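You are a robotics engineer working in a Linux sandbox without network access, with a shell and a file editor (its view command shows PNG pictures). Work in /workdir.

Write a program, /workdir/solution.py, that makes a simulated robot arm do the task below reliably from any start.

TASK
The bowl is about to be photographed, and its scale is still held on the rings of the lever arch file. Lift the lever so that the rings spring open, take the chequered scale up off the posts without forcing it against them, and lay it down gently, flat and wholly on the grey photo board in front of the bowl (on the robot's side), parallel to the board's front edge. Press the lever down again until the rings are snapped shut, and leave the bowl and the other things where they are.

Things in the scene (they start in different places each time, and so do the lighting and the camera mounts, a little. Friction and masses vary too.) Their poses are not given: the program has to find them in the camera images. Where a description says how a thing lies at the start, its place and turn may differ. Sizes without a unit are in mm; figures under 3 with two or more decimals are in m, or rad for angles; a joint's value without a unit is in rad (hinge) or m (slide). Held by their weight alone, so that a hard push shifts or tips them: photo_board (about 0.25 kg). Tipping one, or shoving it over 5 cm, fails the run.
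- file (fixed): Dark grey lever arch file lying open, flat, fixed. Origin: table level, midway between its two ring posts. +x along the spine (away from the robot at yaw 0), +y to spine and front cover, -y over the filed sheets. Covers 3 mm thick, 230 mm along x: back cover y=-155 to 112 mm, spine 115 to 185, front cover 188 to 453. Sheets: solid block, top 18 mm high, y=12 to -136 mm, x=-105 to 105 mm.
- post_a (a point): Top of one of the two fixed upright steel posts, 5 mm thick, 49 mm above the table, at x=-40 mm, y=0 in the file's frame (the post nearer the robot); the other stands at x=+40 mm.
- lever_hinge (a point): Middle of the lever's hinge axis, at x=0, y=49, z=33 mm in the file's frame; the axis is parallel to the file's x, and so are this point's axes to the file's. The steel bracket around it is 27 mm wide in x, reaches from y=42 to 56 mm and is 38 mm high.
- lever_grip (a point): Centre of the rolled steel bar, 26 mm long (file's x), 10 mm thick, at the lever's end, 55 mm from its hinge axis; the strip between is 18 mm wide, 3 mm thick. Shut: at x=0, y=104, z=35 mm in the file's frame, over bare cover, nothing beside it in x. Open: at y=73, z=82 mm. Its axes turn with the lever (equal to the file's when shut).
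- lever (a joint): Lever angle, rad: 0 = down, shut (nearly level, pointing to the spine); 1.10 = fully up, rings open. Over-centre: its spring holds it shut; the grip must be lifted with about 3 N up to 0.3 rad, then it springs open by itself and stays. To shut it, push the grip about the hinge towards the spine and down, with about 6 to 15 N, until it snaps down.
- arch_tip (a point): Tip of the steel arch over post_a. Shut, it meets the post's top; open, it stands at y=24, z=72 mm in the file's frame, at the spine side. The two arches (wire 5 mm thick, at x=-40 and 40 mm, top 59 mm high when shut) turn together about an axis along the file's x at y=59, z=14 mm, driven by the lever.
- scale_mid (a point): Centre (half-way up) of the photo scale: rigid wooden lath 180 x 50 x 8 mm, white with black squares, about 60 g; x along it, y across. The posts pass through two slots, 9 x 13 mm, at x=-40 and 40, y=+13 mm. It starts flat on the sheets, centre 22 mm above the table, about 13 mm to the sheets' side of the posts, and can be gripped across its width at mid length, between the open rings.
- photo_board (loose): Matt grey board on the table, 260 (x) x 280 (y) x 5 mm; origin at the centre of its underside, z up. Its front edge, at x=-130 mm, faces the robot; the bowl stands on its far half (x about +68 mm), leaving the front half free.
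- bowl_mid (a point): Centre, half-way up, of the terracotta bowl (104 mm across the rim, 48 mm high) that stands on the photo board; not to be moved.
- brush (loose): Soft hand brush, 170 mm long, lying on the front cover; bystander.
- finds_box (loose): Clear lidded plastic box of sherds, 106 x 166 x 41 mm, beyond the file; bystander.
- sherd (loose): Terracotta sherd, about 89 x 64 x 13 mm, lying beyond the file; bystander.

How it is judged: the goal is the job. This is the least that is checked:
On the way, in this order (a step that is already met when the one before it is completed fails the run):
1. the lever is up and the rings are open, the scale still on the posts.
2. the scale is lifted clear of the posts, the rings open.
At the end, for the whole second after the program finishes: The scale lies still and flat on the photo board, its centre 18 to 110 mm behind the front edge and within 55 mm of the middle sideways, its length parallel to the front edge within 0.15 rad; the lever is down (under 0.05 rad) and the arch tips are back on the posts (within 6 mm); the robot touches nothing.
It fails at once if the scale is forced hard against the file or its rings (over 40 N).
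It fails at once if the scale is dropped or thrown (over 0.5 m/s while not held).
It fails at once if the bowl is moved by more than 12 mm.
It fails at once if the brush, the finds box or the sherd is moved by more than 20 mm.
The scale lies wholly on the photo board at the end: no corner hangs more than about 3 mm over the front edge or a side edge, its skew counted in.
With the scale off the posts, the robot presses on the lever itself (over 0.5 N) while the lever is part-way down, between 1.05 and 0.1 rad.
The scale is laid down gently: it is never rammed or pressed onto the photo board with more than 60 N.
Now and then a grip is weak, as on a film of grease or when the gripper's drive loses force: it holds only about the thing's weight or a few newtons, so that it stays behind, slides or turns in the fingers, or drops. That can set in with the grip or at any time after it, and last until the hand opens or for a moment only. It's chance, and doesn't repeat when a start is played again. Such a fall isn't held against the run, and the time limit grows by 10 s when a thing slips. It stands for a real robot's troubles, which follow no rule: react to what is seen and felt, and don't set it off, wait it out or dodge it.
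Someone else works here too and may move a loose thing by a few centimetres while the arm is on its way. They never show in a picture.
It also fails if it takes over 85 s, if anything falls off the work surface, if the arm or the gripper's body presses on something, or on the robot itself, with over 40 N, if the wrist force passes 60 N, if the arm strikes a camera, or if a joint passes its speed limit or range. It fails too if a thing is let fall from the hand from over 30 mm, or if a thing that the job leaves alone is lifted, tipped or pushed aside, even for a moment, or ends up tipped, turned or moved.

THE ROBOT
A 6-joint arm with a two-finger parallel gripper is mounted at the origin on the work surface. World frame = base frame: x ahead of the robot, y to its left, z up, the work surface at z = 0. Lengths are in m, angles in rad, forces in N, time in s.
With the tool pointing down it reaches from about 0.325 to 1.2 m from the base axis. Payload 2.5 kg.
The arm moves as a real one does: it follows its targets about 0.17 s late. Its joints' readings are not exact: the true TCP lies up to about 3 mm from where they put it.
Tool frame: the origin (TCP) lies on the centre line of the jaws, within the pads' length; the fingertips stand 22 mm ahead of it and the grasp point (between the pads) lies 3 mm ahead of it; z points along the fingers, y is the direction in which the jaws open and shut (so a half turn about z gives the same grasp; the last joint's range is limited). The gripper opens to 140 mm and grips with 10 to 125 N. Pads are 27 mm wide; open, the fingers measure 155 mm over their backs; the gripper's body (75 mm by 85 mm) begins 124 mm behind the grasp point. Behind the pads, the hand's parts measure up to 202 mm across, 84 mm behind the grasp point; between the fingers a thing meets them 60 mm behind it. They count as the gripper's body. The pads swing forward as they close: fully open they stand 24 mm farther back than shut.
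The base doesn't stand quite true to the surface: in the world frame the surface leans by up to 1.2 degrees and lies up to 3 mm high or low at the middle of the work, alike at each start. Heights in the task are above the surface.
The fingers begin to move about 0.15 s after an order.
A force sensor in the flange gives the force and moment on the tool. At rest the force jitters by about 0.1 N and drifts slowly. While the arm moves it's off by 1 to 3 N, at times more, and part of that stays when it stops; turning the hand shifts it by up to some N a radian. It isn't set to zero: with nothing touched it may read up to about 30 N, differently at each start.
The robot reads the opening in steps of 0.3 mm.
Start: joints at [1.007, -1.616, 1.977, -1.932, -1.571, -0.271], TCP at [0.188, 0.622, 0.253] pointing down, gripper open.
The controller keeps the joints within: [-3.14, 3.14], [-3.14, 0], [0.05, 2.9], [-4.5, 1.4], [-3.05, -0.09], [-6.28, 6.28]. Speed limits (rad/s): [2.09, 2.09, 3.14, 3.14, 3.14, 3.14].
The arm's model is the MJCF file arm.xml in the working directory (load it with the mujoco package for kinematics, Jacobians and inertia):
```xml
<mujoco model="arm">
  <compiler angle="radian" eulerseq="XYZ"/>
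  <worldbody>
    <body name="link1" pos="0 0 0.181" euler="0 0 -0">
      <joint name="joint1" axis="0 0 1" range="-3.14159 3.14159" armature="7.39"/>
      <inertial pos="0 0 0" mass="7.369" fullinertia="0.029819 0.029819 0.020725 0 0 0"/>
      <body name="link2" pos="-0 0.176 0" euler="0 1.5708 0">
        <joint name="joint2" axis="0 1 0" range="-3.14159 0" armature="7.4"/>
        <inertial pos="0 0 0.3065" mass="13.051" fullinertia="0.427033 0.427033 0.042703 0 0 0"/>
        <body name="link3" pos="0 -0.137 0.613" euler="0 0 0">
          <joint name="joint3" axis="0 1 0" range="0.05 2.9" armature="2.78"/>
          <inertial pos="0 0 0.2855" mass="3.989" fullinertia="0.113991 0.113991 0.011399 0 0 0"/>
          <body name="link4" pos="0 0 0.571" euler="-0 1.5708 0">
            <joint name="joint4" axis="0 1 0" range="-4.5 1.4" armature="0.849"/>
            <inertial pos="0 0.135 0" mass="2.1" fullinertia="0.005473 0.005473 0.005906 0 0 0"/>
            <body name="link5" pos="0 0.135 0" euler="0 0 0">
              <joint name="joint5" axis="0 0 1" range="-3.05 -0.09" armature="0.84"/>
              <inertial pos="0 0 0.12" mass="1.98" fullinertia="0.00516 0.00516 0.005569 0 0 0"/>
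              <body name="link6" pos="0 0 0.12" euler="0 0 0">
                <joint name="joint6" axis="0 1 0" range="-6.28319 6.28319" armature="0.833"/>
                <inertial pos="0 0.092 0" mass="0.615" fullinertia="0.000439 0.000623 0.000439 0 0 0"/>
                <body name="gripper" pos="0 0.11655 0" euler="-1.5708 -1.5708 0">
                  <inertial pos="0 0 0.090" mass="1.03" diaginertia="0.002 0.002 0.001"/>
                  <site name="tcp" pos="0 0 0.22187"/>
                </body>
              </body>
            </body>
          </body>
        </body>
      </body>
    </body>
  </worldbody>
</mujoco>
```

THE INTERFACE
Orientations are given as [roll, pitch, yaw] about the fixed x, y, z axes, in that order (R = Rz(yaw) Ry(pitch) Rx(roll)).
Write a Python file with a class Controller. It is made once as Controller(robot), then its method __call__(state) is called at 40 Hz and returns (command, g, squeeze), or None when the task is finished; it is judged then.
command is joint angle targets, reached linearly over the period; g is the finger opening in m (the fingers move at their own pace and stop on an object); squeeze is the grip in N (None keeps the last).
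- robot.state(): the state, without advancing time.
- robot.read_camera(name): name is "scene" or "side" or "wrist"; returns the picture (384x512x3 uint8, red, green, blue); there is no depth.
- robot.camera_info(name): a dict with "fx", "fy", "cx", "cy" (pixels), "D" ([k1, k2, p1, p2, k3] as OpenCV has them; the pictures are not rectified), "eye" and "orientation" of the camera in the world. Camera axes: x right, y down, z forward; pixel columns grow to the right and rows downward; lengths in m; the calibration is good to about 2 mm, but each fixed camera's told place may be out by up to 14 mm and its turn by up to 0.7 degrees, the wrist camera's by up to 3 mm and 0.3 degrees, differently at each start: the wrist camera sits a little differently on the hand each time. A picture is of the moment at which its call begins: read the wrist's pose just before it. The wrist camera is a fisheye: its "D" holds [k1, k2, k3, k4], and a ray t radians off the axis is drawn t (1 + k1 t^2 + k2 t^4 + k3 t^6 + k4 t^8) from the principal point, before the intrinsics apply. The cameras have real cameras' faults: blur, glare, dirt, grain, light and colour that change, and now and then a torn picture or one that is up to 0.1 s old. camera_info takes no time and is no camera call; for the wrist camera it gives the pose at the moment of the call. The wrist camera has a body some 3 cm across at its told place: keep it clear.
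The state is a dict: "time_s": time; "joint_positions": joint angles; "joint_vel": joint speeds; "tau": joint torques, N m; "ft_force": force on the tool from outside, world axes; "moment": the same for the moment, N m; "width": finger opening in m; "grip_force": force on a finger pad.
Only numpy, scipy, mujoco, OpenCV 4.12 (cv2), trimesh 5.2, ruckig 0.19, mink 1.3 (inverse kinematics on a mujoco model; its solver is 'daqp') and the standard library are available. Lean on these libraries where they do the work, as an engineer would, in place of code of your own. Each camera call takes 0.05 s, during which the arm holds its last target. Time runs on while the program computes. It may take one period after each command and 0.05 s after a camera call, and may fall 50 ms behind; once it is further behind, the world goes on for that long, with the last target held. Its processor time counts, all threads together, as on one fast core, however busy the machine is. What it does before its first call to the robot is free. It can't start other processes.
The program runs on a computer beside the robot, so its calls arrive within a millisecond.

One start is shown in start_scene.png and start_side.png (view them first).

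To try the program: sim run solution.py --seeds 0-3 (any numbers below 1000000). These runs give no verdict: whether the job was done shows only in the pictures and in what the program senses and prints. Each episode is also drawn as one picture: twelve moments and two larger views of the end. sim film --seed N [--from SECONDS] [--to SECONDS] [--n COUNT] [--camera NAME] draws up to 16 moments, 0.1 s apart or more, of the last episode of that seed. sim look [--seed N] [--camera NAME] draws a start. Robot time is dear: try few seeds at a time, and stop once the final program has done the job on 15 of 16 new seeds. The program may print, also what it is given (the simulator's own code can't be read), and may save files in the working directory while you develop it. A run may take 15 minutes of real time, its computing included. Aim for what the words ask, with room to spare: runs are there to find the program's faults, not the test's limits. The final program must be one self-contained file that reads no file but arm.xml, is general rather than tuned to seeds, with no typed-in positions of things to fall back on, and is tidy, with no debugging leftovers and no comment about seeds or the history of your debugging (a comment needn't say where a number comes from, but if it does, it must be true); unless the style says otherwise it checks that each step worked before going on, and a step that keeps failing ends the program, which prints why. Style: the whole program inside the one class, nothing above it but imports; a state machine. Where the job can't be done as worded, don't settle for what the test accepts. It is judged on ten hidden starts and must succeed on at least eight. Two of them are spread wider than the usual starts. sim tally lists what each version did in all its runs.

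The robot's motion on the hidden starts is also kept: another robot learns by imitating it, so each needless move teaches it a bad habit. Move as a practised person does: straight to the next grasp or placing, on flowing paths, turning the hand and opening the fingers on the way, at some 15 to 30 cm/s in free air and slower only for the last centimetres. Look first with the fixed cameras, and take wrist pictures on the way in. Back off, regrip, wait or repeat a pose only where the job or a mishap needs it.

View /workdir/start_scene.png

View /workdir/start_side.png

```bash
cd /workdir; ls -la; sim --help; sim run --help; sim film --help; sim look --help; nproc; python -V
```

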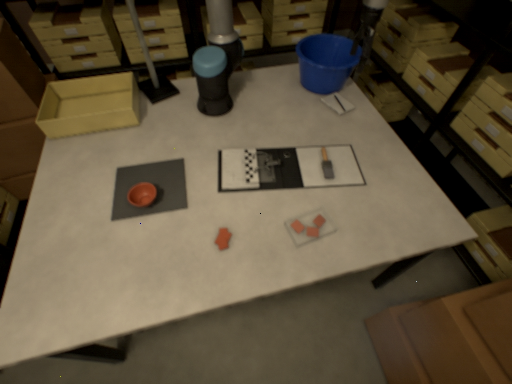

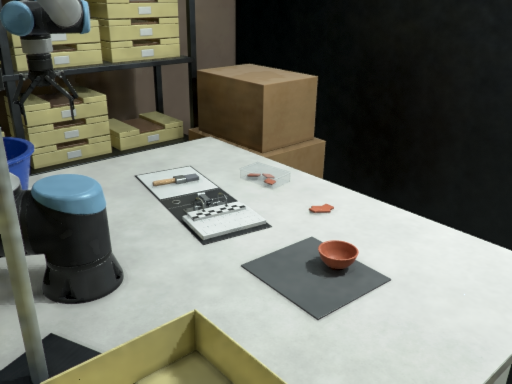

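```text
total 456
drwxr-xr-x  3 agent agent   4096 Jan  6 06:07 .
drwxr-xr-x 23 root  root    4096 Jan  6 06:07 ..
-rw-r--r--  1 agent agent   1916 Jan  1  1970 arm.xml
drwxr-xr-x  2 agent agent   4096 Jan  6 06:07 pics
-rw-r--r--  1 agent agent 231451 Jan  1  1970 start_scene.png
-rw-r--r--  1 agent agent 213169 Jan  1  1970 start_side.png
usage: sim [-h] {run,look,film,tally} ...

positional arguments:
  {run,look,film,tally}

options:
  -h, --help            show this help message and exit
usage: sim run [-h] [--seeds SEEDS] [--film] program

positional arguments:
  program

options:
  -h, --help     show this help message and exit
  --seeds SEEDS
  --film
usage: sim film [-h] [--seed SEED] [--from START] [--to STOP] [--n N]
                [--camera CAMERA]

options:
  -h, --help       show this help message and exit
  --seed SEED
  --from START
  --to STOP
  --n N
  --camera CAMERA
usage: sim look [-h] [--seed SEED] [--camera CAMERA]

options:
  -h, --help       show this help message and exit
  --seed SEED
  --camera CAMERA
4
Python 3.13.15
```

```bash
cd /workdir; ls pics; for s in 0 1 2 3 4 5; do sim look --seed $s; done; sim look --seed 0 --camera wrist; ls pics; sim tally
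```

```text
picture: /workdir/pics/look_1.png
picture: /workdir/pics/look_2.png
picture: /workdir/pics/look_3.png
picture: /workdir/pics/look_4.png
picture: /workdir/pics/look_5.png
picture: /workdir/pics/look_6.png
picture: /workdir/pics/look_7.png
look_1.png
look_2.png
look_3.png
look_4.png
look_5.png
look_6.png
look_7.png
no runs yet
```

View /workdir/pics/look_1.png

View /workdir/pics/look_7.png

```bash
cd /workdir; python -c "
import cv2,numpy as np
im=[cv2.imread(f'pics/look_{i}.png') for i in range(1,8)]
print([i.shape for i in im])
cv2.imwrite('m.png',np.vstack([np.hstack(im[0:3]),np.hstack(im[3:6])]))"
```

View /workdir/m.png

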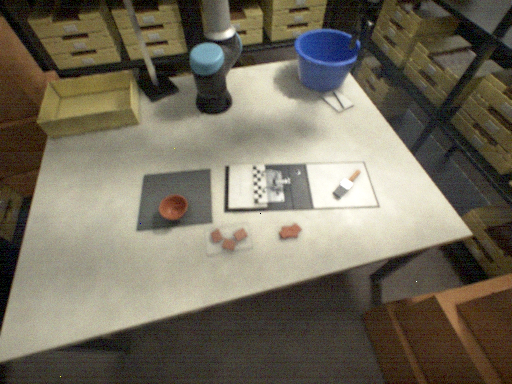

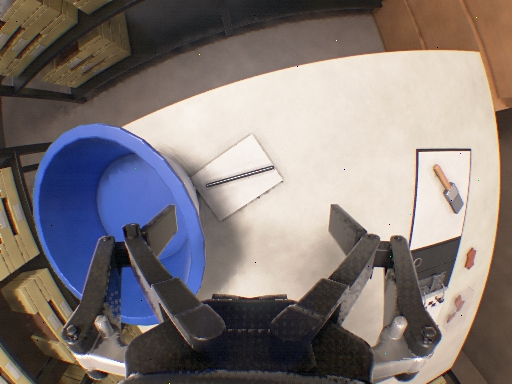

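```text
[(384, 512, 3), (384, 512, 3), (384, 512, 3), (384, 512, 3), (384, 512, 3), (384, 512, 3), (384, 512, 3)]
```

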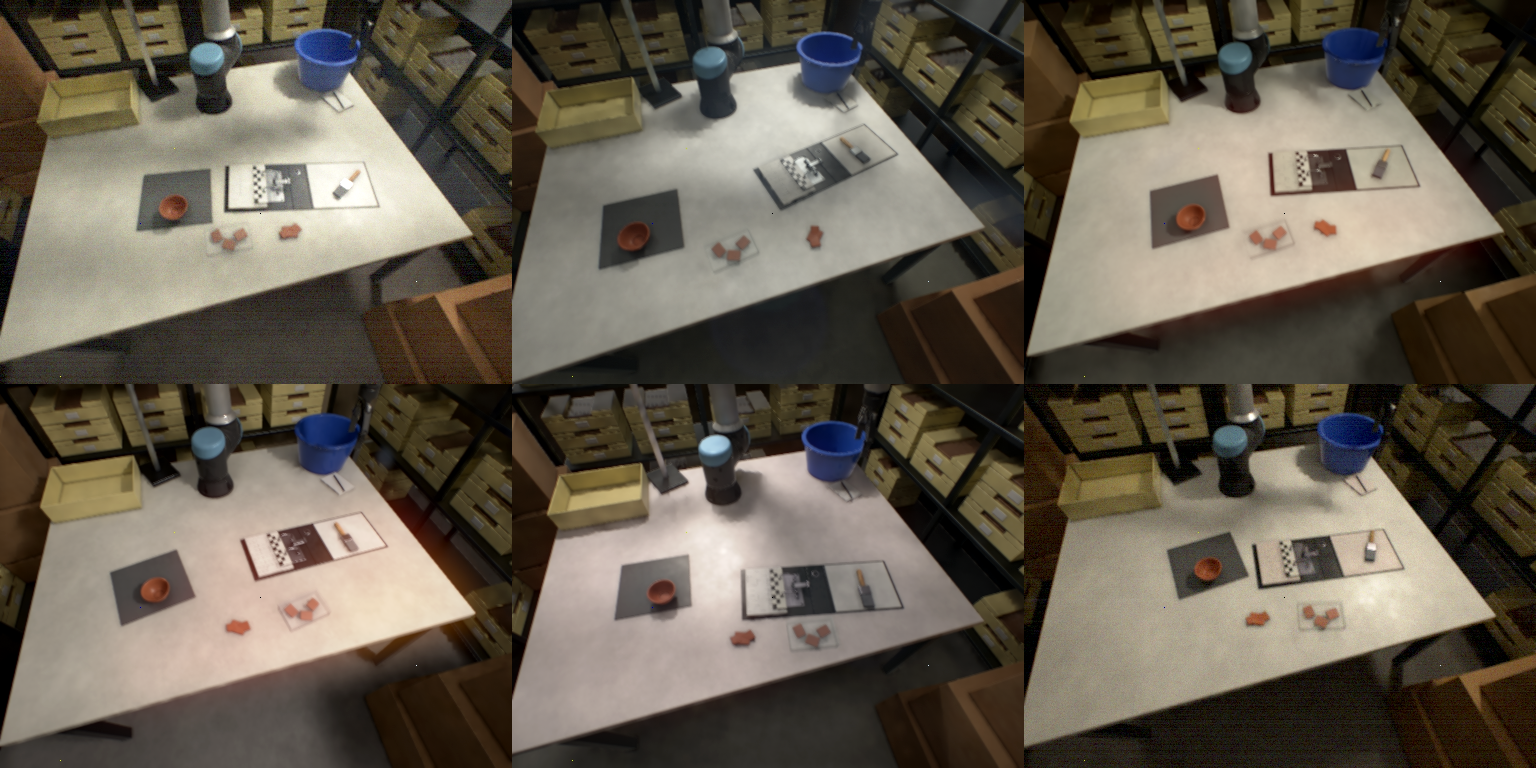

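```bash
cd /workdir; mkdir -p d; cat > probe0.py <<'E'
import numpy as np, pickle, time, os, glob
class Controller:
    def __init__(s, robot):
        s.r=robot
    def __call__(s, st):
        out={'st':st}
        for n in ['scene','side','wrist']:
            out[n]=(s.r.camera_info(n),[s.r.read_camera(n) for _ in range(3 if n!='wrist' else 1)])
        print(st); print({n:out[n][0] for n in ['scene','side','wrist']})
        pickle.dump(out,open('d/p0_%d.pkl'%int(time.time()*1000),'wb'))
        return None
E
time sim run probe0.py --seeds 0-1; ls d pics
```

```text
seed 0: ran (1.65 s)
  peaks (forces smoothed over 0.04 s; joint_speed as a share of its limit): {'wrist_N': 0.03, 'joint_speed': 0.0}
  printed:
    {'time_s': 0.0, 'joint_positions': array([ 1.00699617, -1.61630195,  1.97740717, -1.93189857, -1.57080044,
           -0.27101002]), 'joint_vel': array([ 0.00128594, -0.00058068, -0.00217892, -0.0010359 , -0.00213999,
            0.00010894]), 'tau': array([-6.91241973e-01, -3.88082066e+01, -4.49165940e+01, -4.34482166e+00,
           -2.49706718e-02,  2.03641875e-02]), 'ft_force': array([  7.56425958,  14.34141268, -24.00929266]), 'moment': array([ 0.36852029, -0.45421729, -0.15431579]), 'grip_force': 0.0, 'width': 0.14014400000000002}
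    {'scene': {'fx': 265.7422222222222, 'fy': 265.7422222222222, 'cx': 255.5, 'cy': 191.5, 'D': array([ 0.001 , -0.0002,  0.    ,  0.    ,  0.    ]), 'eye': array([ 1.17796278, -0.07738559,  0.90243138]), 'orientation': array([-2.5413037 ,  0.00699096,  1.3123398 ])}, 'side': {'fx': 488.384, 'fy': 488.15999999999997, 'cx': 255.15866666666668, 'cy': 190.46533333333335, 'D': array([0., 0., 0., 0., 0.]), 'eye': array([-0.35877663, -1.02101686,  0.67918345]), 'orientation': array([-1.97869689, -0.00215777, -0.74642841])}, 'wrist': {'fx': 239.18080000000003, 'fy': 239.2576, 'cx': 255.8488, 'cy': 185.8936, 'D': array([-0.02246, -0.0009 ,  0.0005 , -0.00083]), 'eye': array([0.21284552, 0.69048253, 0.45436052]), 'orientation': array([ 2.92285014e+00, -5.73457410e-05, -2.91959392e-01])}}
seed 1: ran (1.65 s)
  peaks (forces smoothed over 0.04 s; joint_speed as a share of its limit): {'wrist_N': 0.03, 'joint_speed': 0.0}
  printed:
    {'time_s': 0.0, 'joint_positions': array([ 1.00700082, -1.61629769,  1.97740069, -1.9319032 , -1.57079913,
           -0.27099772]), 'joint_vel': array([-0.00028099,  0.00052389, -0.00184472, -0.00018715,  0.00222027,
            0.00208604]), 'tau': array([-6.80162548e-01, -3.88752038e+01, -4.48913069e+01, -4.33723415e+00,
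            3.14876169e-02,  4.75057509e-02]), 'ft_force': array([  2.08122162, -13.8126127 ,  -6.19491232]), 'moment': array([-0.14933984,  0.05170559, -0.15250138]), 'grip_force': 0.0, 'width': 0.14014400000000002}
    {'scene': {'fx': 265.7422222222222, 'fy': 265.7422222222222, 'cx': 255.5, 'cy': 191.5, 'D': array([ 0.001 , -0.0002,  0.    ,  0.    ,  0.    ]), 'eye': array([ 1.18365014, -0.09703527,  0.85656277]), 'orientation': array([-2.52060063,  0.00525778,  1.26838314])}, 'side': {'fx': 488.384, 'fy': 488.15999999999997, 'cx': 255.15866666666668, 'cy': 190.46533333333335, 'D': array([0., 0., 0., 0., 0.]), 'eye': array([-0.35879802, -1.00732893,  0.69439523]), 'orientation': array([-1.99011157,  0.02604168, -0.76440621])}, 'wrist': {'fx': 239.18080000000003, 'fy': 239.2576, 'cx': 255.8488, 'cy': 185.8936, 'D': array([-0.02246, -0.0009 ,  0.0005 , -0.00083]), 'eye': array([0.21284349, 0.69048341, 0.45435951]), 'orientation': array([ 2.92285014e+00, -5.73457410e-05, -2.91959392e-01])}}
2 run
d:
p0_1799215720579.pkl
p0_1799215720744.pkl

pics:
look_1.png
look_2.png
look_3.png
look_4.png
look_5.png
look_6.png
look_7.png

real	0m4.257s
user	0m0.022s
sys	0m0.007s
```

```bash
cd /workdir; sim run probe0.py --seeds 2-23 | grep seed; cat > k.py <<'E'
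import mujoco,numpy as np,pickle,glob,cv2
from scipy.spatial.transform import Rotation as Ro
np.set_printoptions(precision=4,suppress=True)
m=mujoco.MjModel.from_xml_path('arm.xml');d=mujoco.MjData(m)
def fk(q):
    d.qpos[:]=q;mujoco.mj_kinematics(m,d);return d.site_xpos[0].copy(),d.site_xmat[0].reshape(3,3).copy()
if __name__=='__main__':
    fs=sorted(glob.glob('d/p0*'))
    o=pickle.load(open(fs[0],'rb'))
    p,R=fk(o['st']['joint_positions']);print(p,R)
    c=o['wrist'][0];print(R.T@(c['eye']-p),R.T@Ro.from_euler('xyz',c['orientation']).as_matrix())
    def top(o,n):
        c,ims=o[n];Rc=Ro.from_euler('xyz',c['orientation']).as_matrix()
        X,Y=np.meshgrid(np.arange(.95,.15,-.003),np.arange(.75,-.75,-.003),indexing='ij')
        P=(np.stack([X,Y,0*X],-1)-c['eye'])@Rc
        return cv2.remap(np.mean(ims,0).astype(np.uint8),(P[...,0]/P[...,2]*c['fx']+c['cx']).astype('f4'),(P[...,1]/P[...,2]*c['fy']+c['cy']).astype('f4'),cv2.INTER_LINEAR)[...,::-1]
    T=[top(pickle.load(open(f,'rb')),'scene') for f in fs]
    cv2.imwrite('m.png',np.vstack([np.hstack(T[i:i+4]) for i in range(0,24,4)]))
    T=[top(pickle.load(open(f,'rb')),'side') for f in fs]
    cv2.imwrite('m2.png',np.vstack([np.hstack(T[i:i+4]) for i in range(0,24,4)]))
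E
python k.py
```

View /workdir/m.png

View /workdir/m2.png

```text
seed 2: ran (1.65 s)
seed 3: ran (1.65 s)
seed 4: ran (1.65 s)
seed 5: ran (1.65 s)
seed 6: ran (1.65 s)
seed 7: ran (1.65 s)
seed 8: ran (1.65 s)
seed 9: ran (1.65 s)
seed 10: ran (1.65 s)
seed 11: ran (1.65 s)
seed 12: ran (1.65 s)
seed 13: ran (1.65 s)
seed 14: ran (1.65 s)
seed 15: ran (1.65 s)
seed 16: ran (1.65 s)
seed 17: ran (1.65 s)
seed 18: ran (1.65 s)
seed 19: ran (1.65 s)
seed 20: ran (1.65 s)
seed 21: ran (1.65 s)
seed 22: ran (1.65 s)
seed 23: ran (1.65 s)
[0.1876 0.6223 0.2532] [[ 0.2886  0.9574  0.    ]
 [ 0.9574 -0.2886 -0.    ]
 [-0.      0.     -1.    ]]
[ 0.0725  0.0045 -0.2012] [[ 0.0008 -0.9762 -0.217 ]
 [ 1.      0.0008  0.0002]
 [-0.0001 -0.217   0.9762]]
```

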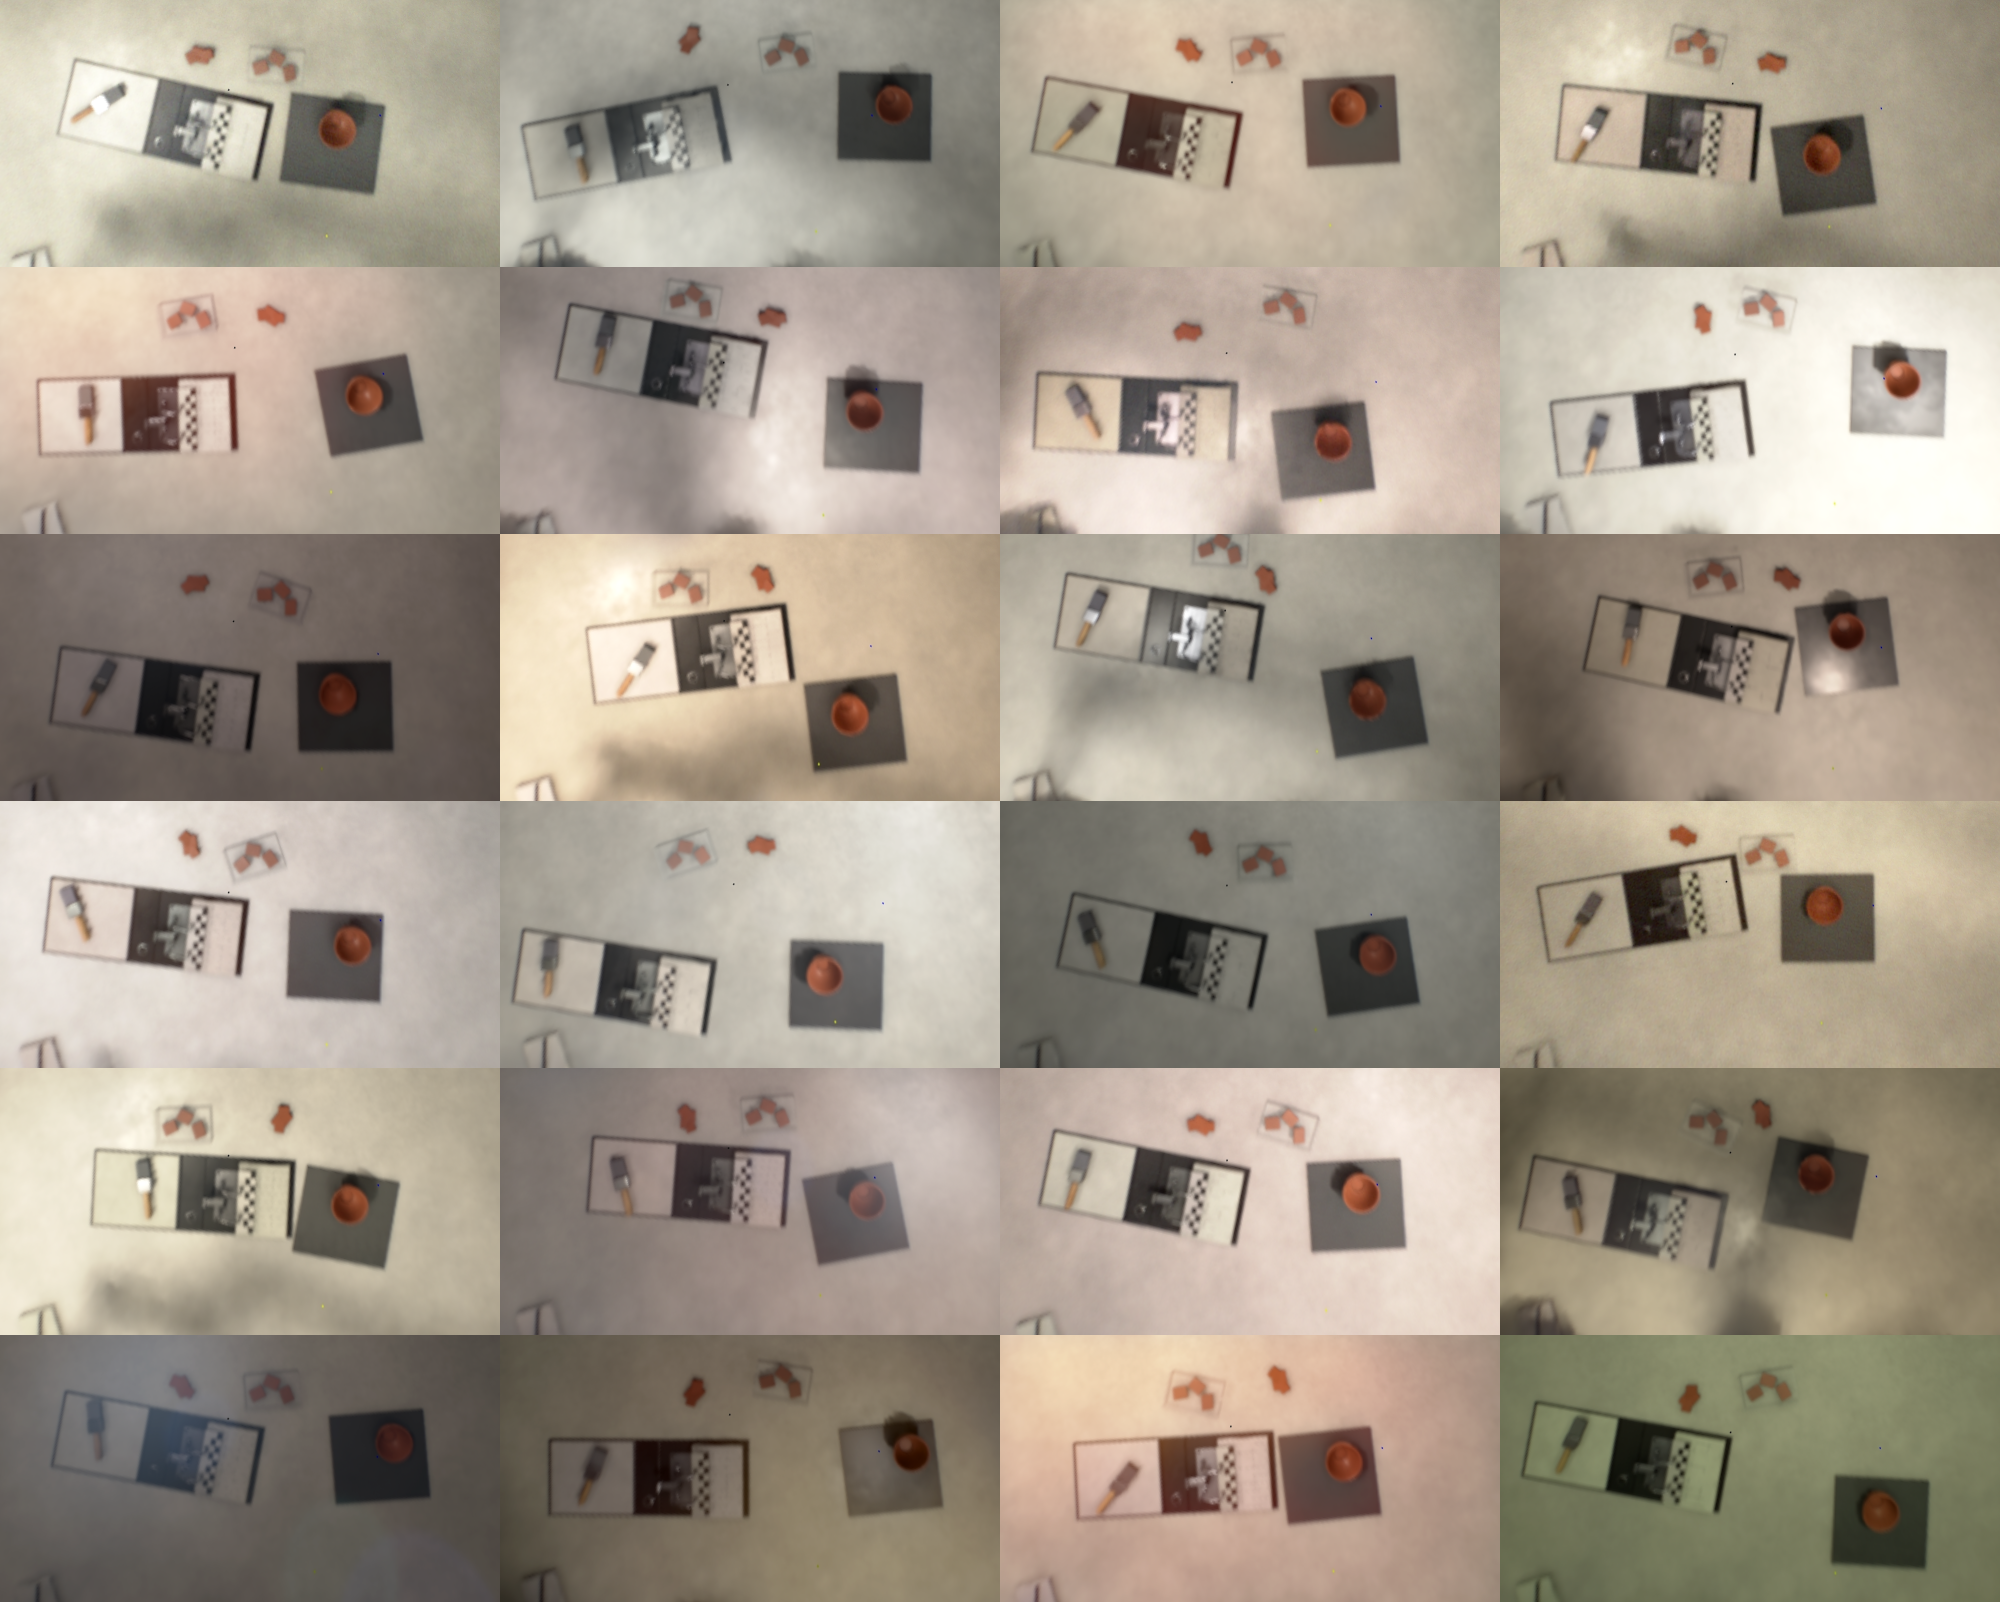

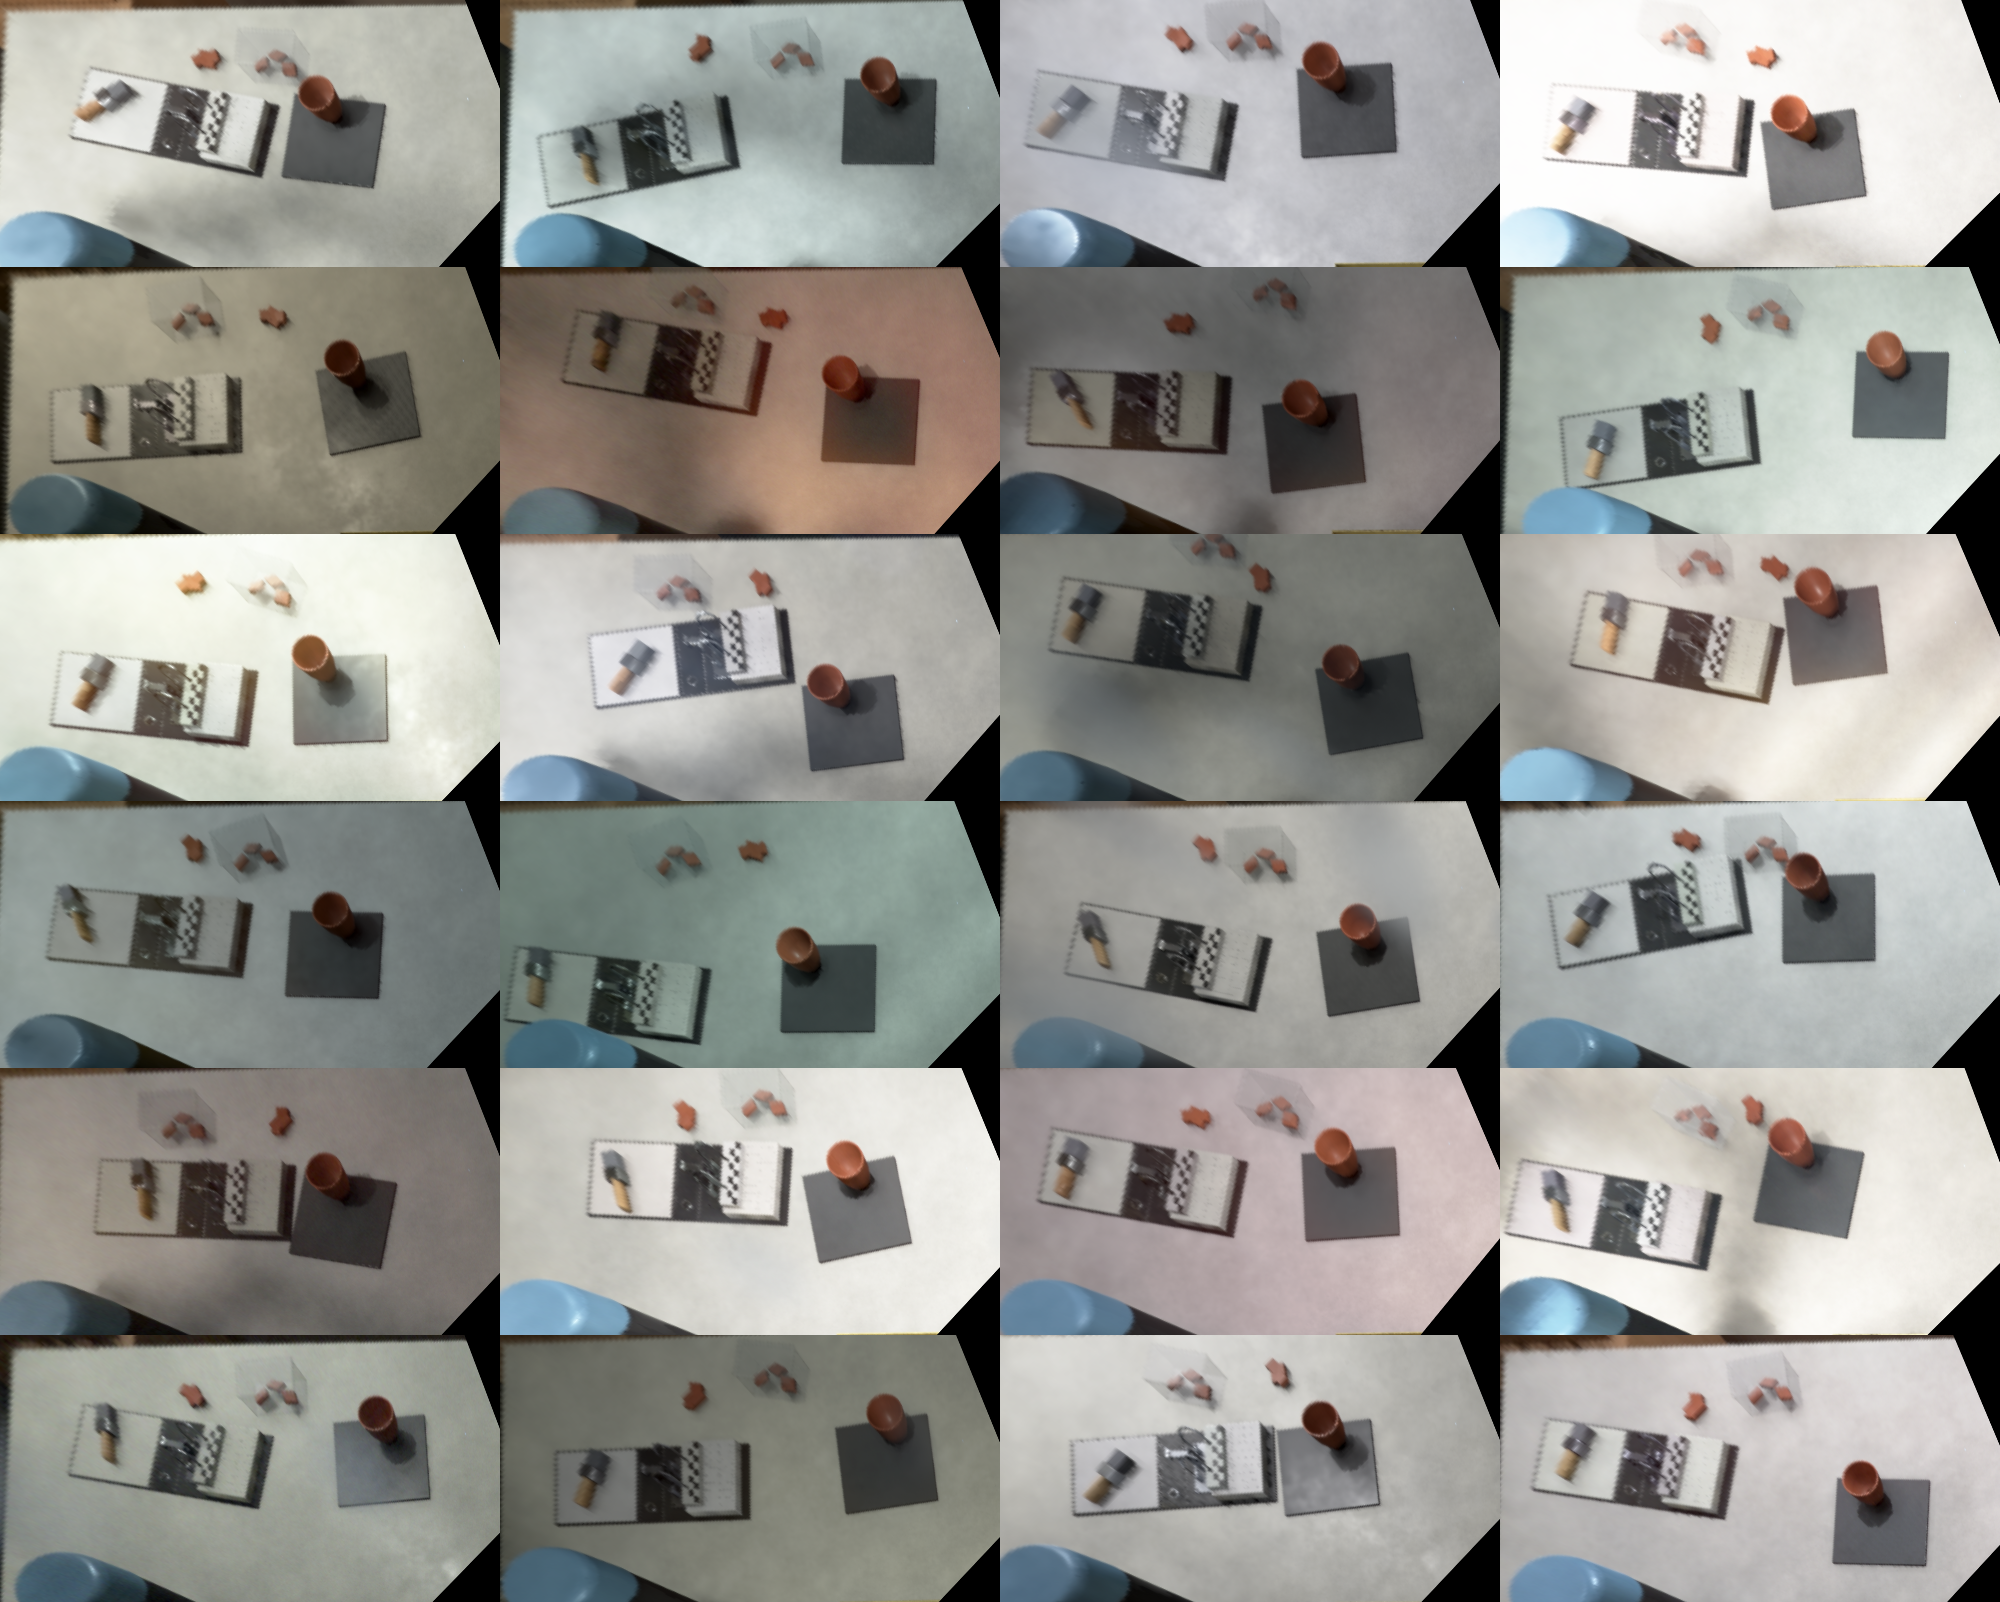

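```bash
cd /workdir; cat > co.py <<'E'
import numpy as np,cv2
from scipy.spatial.transform import Rotation as Ro
def edges(segs,step):
    P,N=[],[]
    for x0,y0,x1,y1,z,nx,ny in segs:
        n=max(1,int(np.hypot(x1-x0,y1-y0)/step))
        for t in (np.arange(n)+.5)/n: P.append([x0+t*(x1-x0),y0+t*(y1-y0),z]);N.append([nx,ny,0])
    return np.array(P)/1000,np.array(N,float)
FILE=edges([(115,15,115,190,3,1,0),(-115,15,-115,190,3,-1,0),(-105,193,105,193,3,0,1),(-115,-155,115,-155,3,0,-1),(-105,-136,105,-136,18,0,1),(-115,455,115,455,3,0,1),(-105,445,105,445,3,0,-1)],8)
BOARD=edges([(130,-140,130,140,5,1,0),(-130,-140,-130,140,5,-1,0),(-130,140,130,140,5,0,1),(-130,-140,130,-140,5,0,-1)],8)
def search(c,im,model,ctr,half,yaws,res=.005):
    P,N=model;rad=int(np.abs(np.hypot(P[:,0],P[:,1])).max()/res)+8
    Rc=Ro.from_euler('xyz',c['orientation']).as_matrix()
    n=[int(h/res)+rad for h in half]
    X,Y=np.meshgrid(ctr[0]+res*np.arange(-n[0],n[0]+1),ctr[1]+res*np.arange(-n[1],n[1]+1),indexing='ij')
    Q=(np.stack([X,Y,0*X],-1)-c['eye'])@Rc
    g=np.log(cv2.GaussianBlur(im.astype('f4').mean(2),(0,0),.7)+8)
    T=cv2.remap(g,(Q[...,0]/Q[...,2]*c['fx']+c['cx']).astype('f4'),(Q[...,1]/Q[...,2]*c['fy']+c['cy']).astype('f4'),cv2.INTER_LINEAR,borderMode=cv2.BORDER_REPLICATE)
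    G=np.dstack(np.gradient(cv2.GaussianBlur(T,(0,0),1)));G/=np.linalg.norm(G,axis=2,keepdims=True)+.03
    v=np.r_[ctr,0]-c['eye'];v=v[:2]/-v[2]
    best=(-1,)
    for a in yaws:
        R=Ro.from_euler('z',a).as_matrix();p=P@R.T;k=np.rint((p[:,:2]+p[:,2:]*v)/res).astype(int)+rad
        K=np.zeros((2*rad+1,2*rad+1,2),'f4');np.add.at(K,(k[:,0],k[:,1]),(N@R.T)[:,:2]/len(P))
        S=cv2.matchTemplate(G,K,cv2.TM_CCORR);i,j=np.unravel_index(S.argmax(),S.shape)
        if S[i,j]>best[0]:best=(S[i,j],X[i+rad,j+rad],Y[i+rad,j+rad],a)
    return np.array(best)
if __name__=='__main__':
    import pickle,glob,time
    np.set_printoptions(precision=3,suppress=True,linewidth=200)
    for f in sorted(glob.glob('d/p0*')):
        o=pickle.load(open(f,'rb'));t=time.time()
        print(*[search(o[n][0],o[n][1][0],M,(.6,0),(.35,.7),np.arange(-.7,.7,.04)) for M in (FILE,BOARD) for n in ('scene','side')],round(time.time()-t,2))
E
python co.py
```

```text
[ 0.693  0.565  0.11  -0.22 ] [ 0.58  0.55  0.08 -0.22] [ 0.814  0.525 -0.245 -0.14 ] [ 0.783  0.52  -0.26  -0.14 ] 3.32
[0.688 0.555 0.225 0.18 ] [0.551 0.515 0.19  0.18 ] [ 0.857  0.605 -0.405 -0.02 ] [ 0.791  0.58  -0.425 -0.02 ] 3.33
[ 0.812  0.53   0.19  -0.18 ] [ 0.56   0.545  0.21  -0.18 ] [ 0.836  0.59  -0.305  0.06 ] [ 0.739  0.61  -0.295  0.06 ] 3.56
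[ 0.814  0.54   0.125 -0.1  ] [ 0.586  0.54   0.155 -0.1  ] [ 0.855  0.46  -0.22   0.14 ] [ 0.755  0.465 -0.2    0.14 ] 3.44
[0.724 0.515 0.19  0.02 ] [0.516 0.49  0.175 0.02 ] [ 0.843  0.54  -0.355  0.18 ] [ 0.693  0.53  -0.36   0.18 ] 3.3
[ 0.816  0.645  0.12  -0.18 ] [ 0.646  0.635  0.095 -0.18 ] [ 0.786  0.48  -0.37  -0.06 ] [ 0.789  0.485 -0.37  -0.06 ] 3.3
[ 0.747  0.5    0.195 -0.06 ] [ 0.674  0.505  0.21  -0.06 ] [ 0.803  0.405 -0.22   0.14 ] [ 0.777  0.415 -0.2    0.1  ] 3.44
[0.605 0.485 0.145 0.14 ] [0.577 0.45  0.115 0.14 ] [ 0.733  0.58  -0.445 -0.06 ] [ 0.769  0.56  -0.46  -0.02 ] 3.24
[ 0.83   0.435  0.14  -0.14 ] [ 0.627  0.435  0.135 -0.1  ] [ 0.864  0.435 -0.285  0.02 ] [ 0.689  0.445 -0.28   0.02 ] 3.25
[0.781 0.615 0.035 0.14 ] [0.696 0.585 0.025 0.1  ] [ 0.839  0.39  -0.315  0.1  ] [ 0.76   0.375 -0.315  0.1  ] 3.36
[ 0.787  0.65   0.125 -0.18 ] [ 0.652  0.635  0.135 -0.18 ] [ 0.842  0.435 -0.37   0.18 ] [ 0.753  0.435 -0.365  0.18 ] 3.32
[ 0.819  0.555  0.04  -0.22 ] [ 0.668  0.575  0.07  -0.22 ] [ 0.621  0.62  -0.285  0.1  ] [ 0.753  0.64  -0.265  0.14 ] 3.33
[ 0.735  0.555  0.165 -0.14 ] [ 0.572  0.54   0.15  -0.1  ] [ 0.851  0.49  -0.255 -0.06 ] [ 0.765  0.485 -0.26  -0.02 ] 3.28
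[ 0.591  0.39   0.26  -0.14 ] [ 0.613  0.345  0.275 -0.14 ] [ 0.82   0.405 -0.26  -0.02 ] [ 0.734  0.38  -0.24  -0.02 ] 3.26
[ 0.822  0.475  0.115 -0.22 ] [ 0.552  0.455  0.1   -0.18 ] [ 0.856  0.46  -0.35   0.14 ] [ 0.738  0.445 -0.36   0.14 ] 3.29
[0.826 0.65  0.175 0.14 ] [0.603 0.635 0.145 0.18 ] [ 0.847  0.605 -0.23   0.02 ] [ 0.728  0.59  -0.245  0.02 ] 3.29
[ 0.783  0.57   0.02  -0.06 ] [ 0.561  0.545  0.02  -0.02 ] [ 0.838  0.51  -0.29  -0.18 ] [ 0.732  0.49  -0.29  -0.18 ] 3.28
[ 0.762  0.6    0.035 -0.06 ] [ 0.69   0.595  0.03  -0.06 ] [ 0.774  0.52  -0.315  0.18 ] [ 0.739  0.515 -0.33   0.22 ] 3.3
[ 0.837  0.57   0.17  -0.18 ] [ 0.66  0.58  0.17 -0.18] [ 0.819  0.545 -0.315  0.06 ] [ 0.745  0.56  -0.31   0.06 ] 3.36
[ 0.687  0.5    0.23  -0.18 ] [ 0.638  0.48   0.265 -0.18 ] [ 0.816  0.595 -0.195 -0.18 ] [ 0.776  0.585 -0.185 -0.18 ] 3.34
[ 0.74  0.59  0.13 -0.18] [ 0.531  0.56   0.095 -0.18 ] [ 0.843  0.59  -0.39   0.06 ] [ 0.667  0.565 -0.4    0.06 ] 3.38
[ 0.816  0.52   0.155 -0.02 ] [0.587 0.5   0.135 0.02 ] [ 0.748  0.555 -0.42   0.1  ] [ 0.782  0.555 -0.415  0.14 ] 3.28
[0.803 0.54  0.075 0.06 ] [0.681 0.545 0.08  0.06 ] [ 0.831  0.535 -0.24   0.1  ] [ 0.635  0.545 -0.245  0.1  ] 3.3
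[ 0.835  0.565  0.22  -0.18 ] [ 0.583  0.52   0.19  -0.18 ] [ 0.845  0.395 -0.39  -0.06 ] [ 0.719  0.385 -0.4   -0.02 ] 3.31
```

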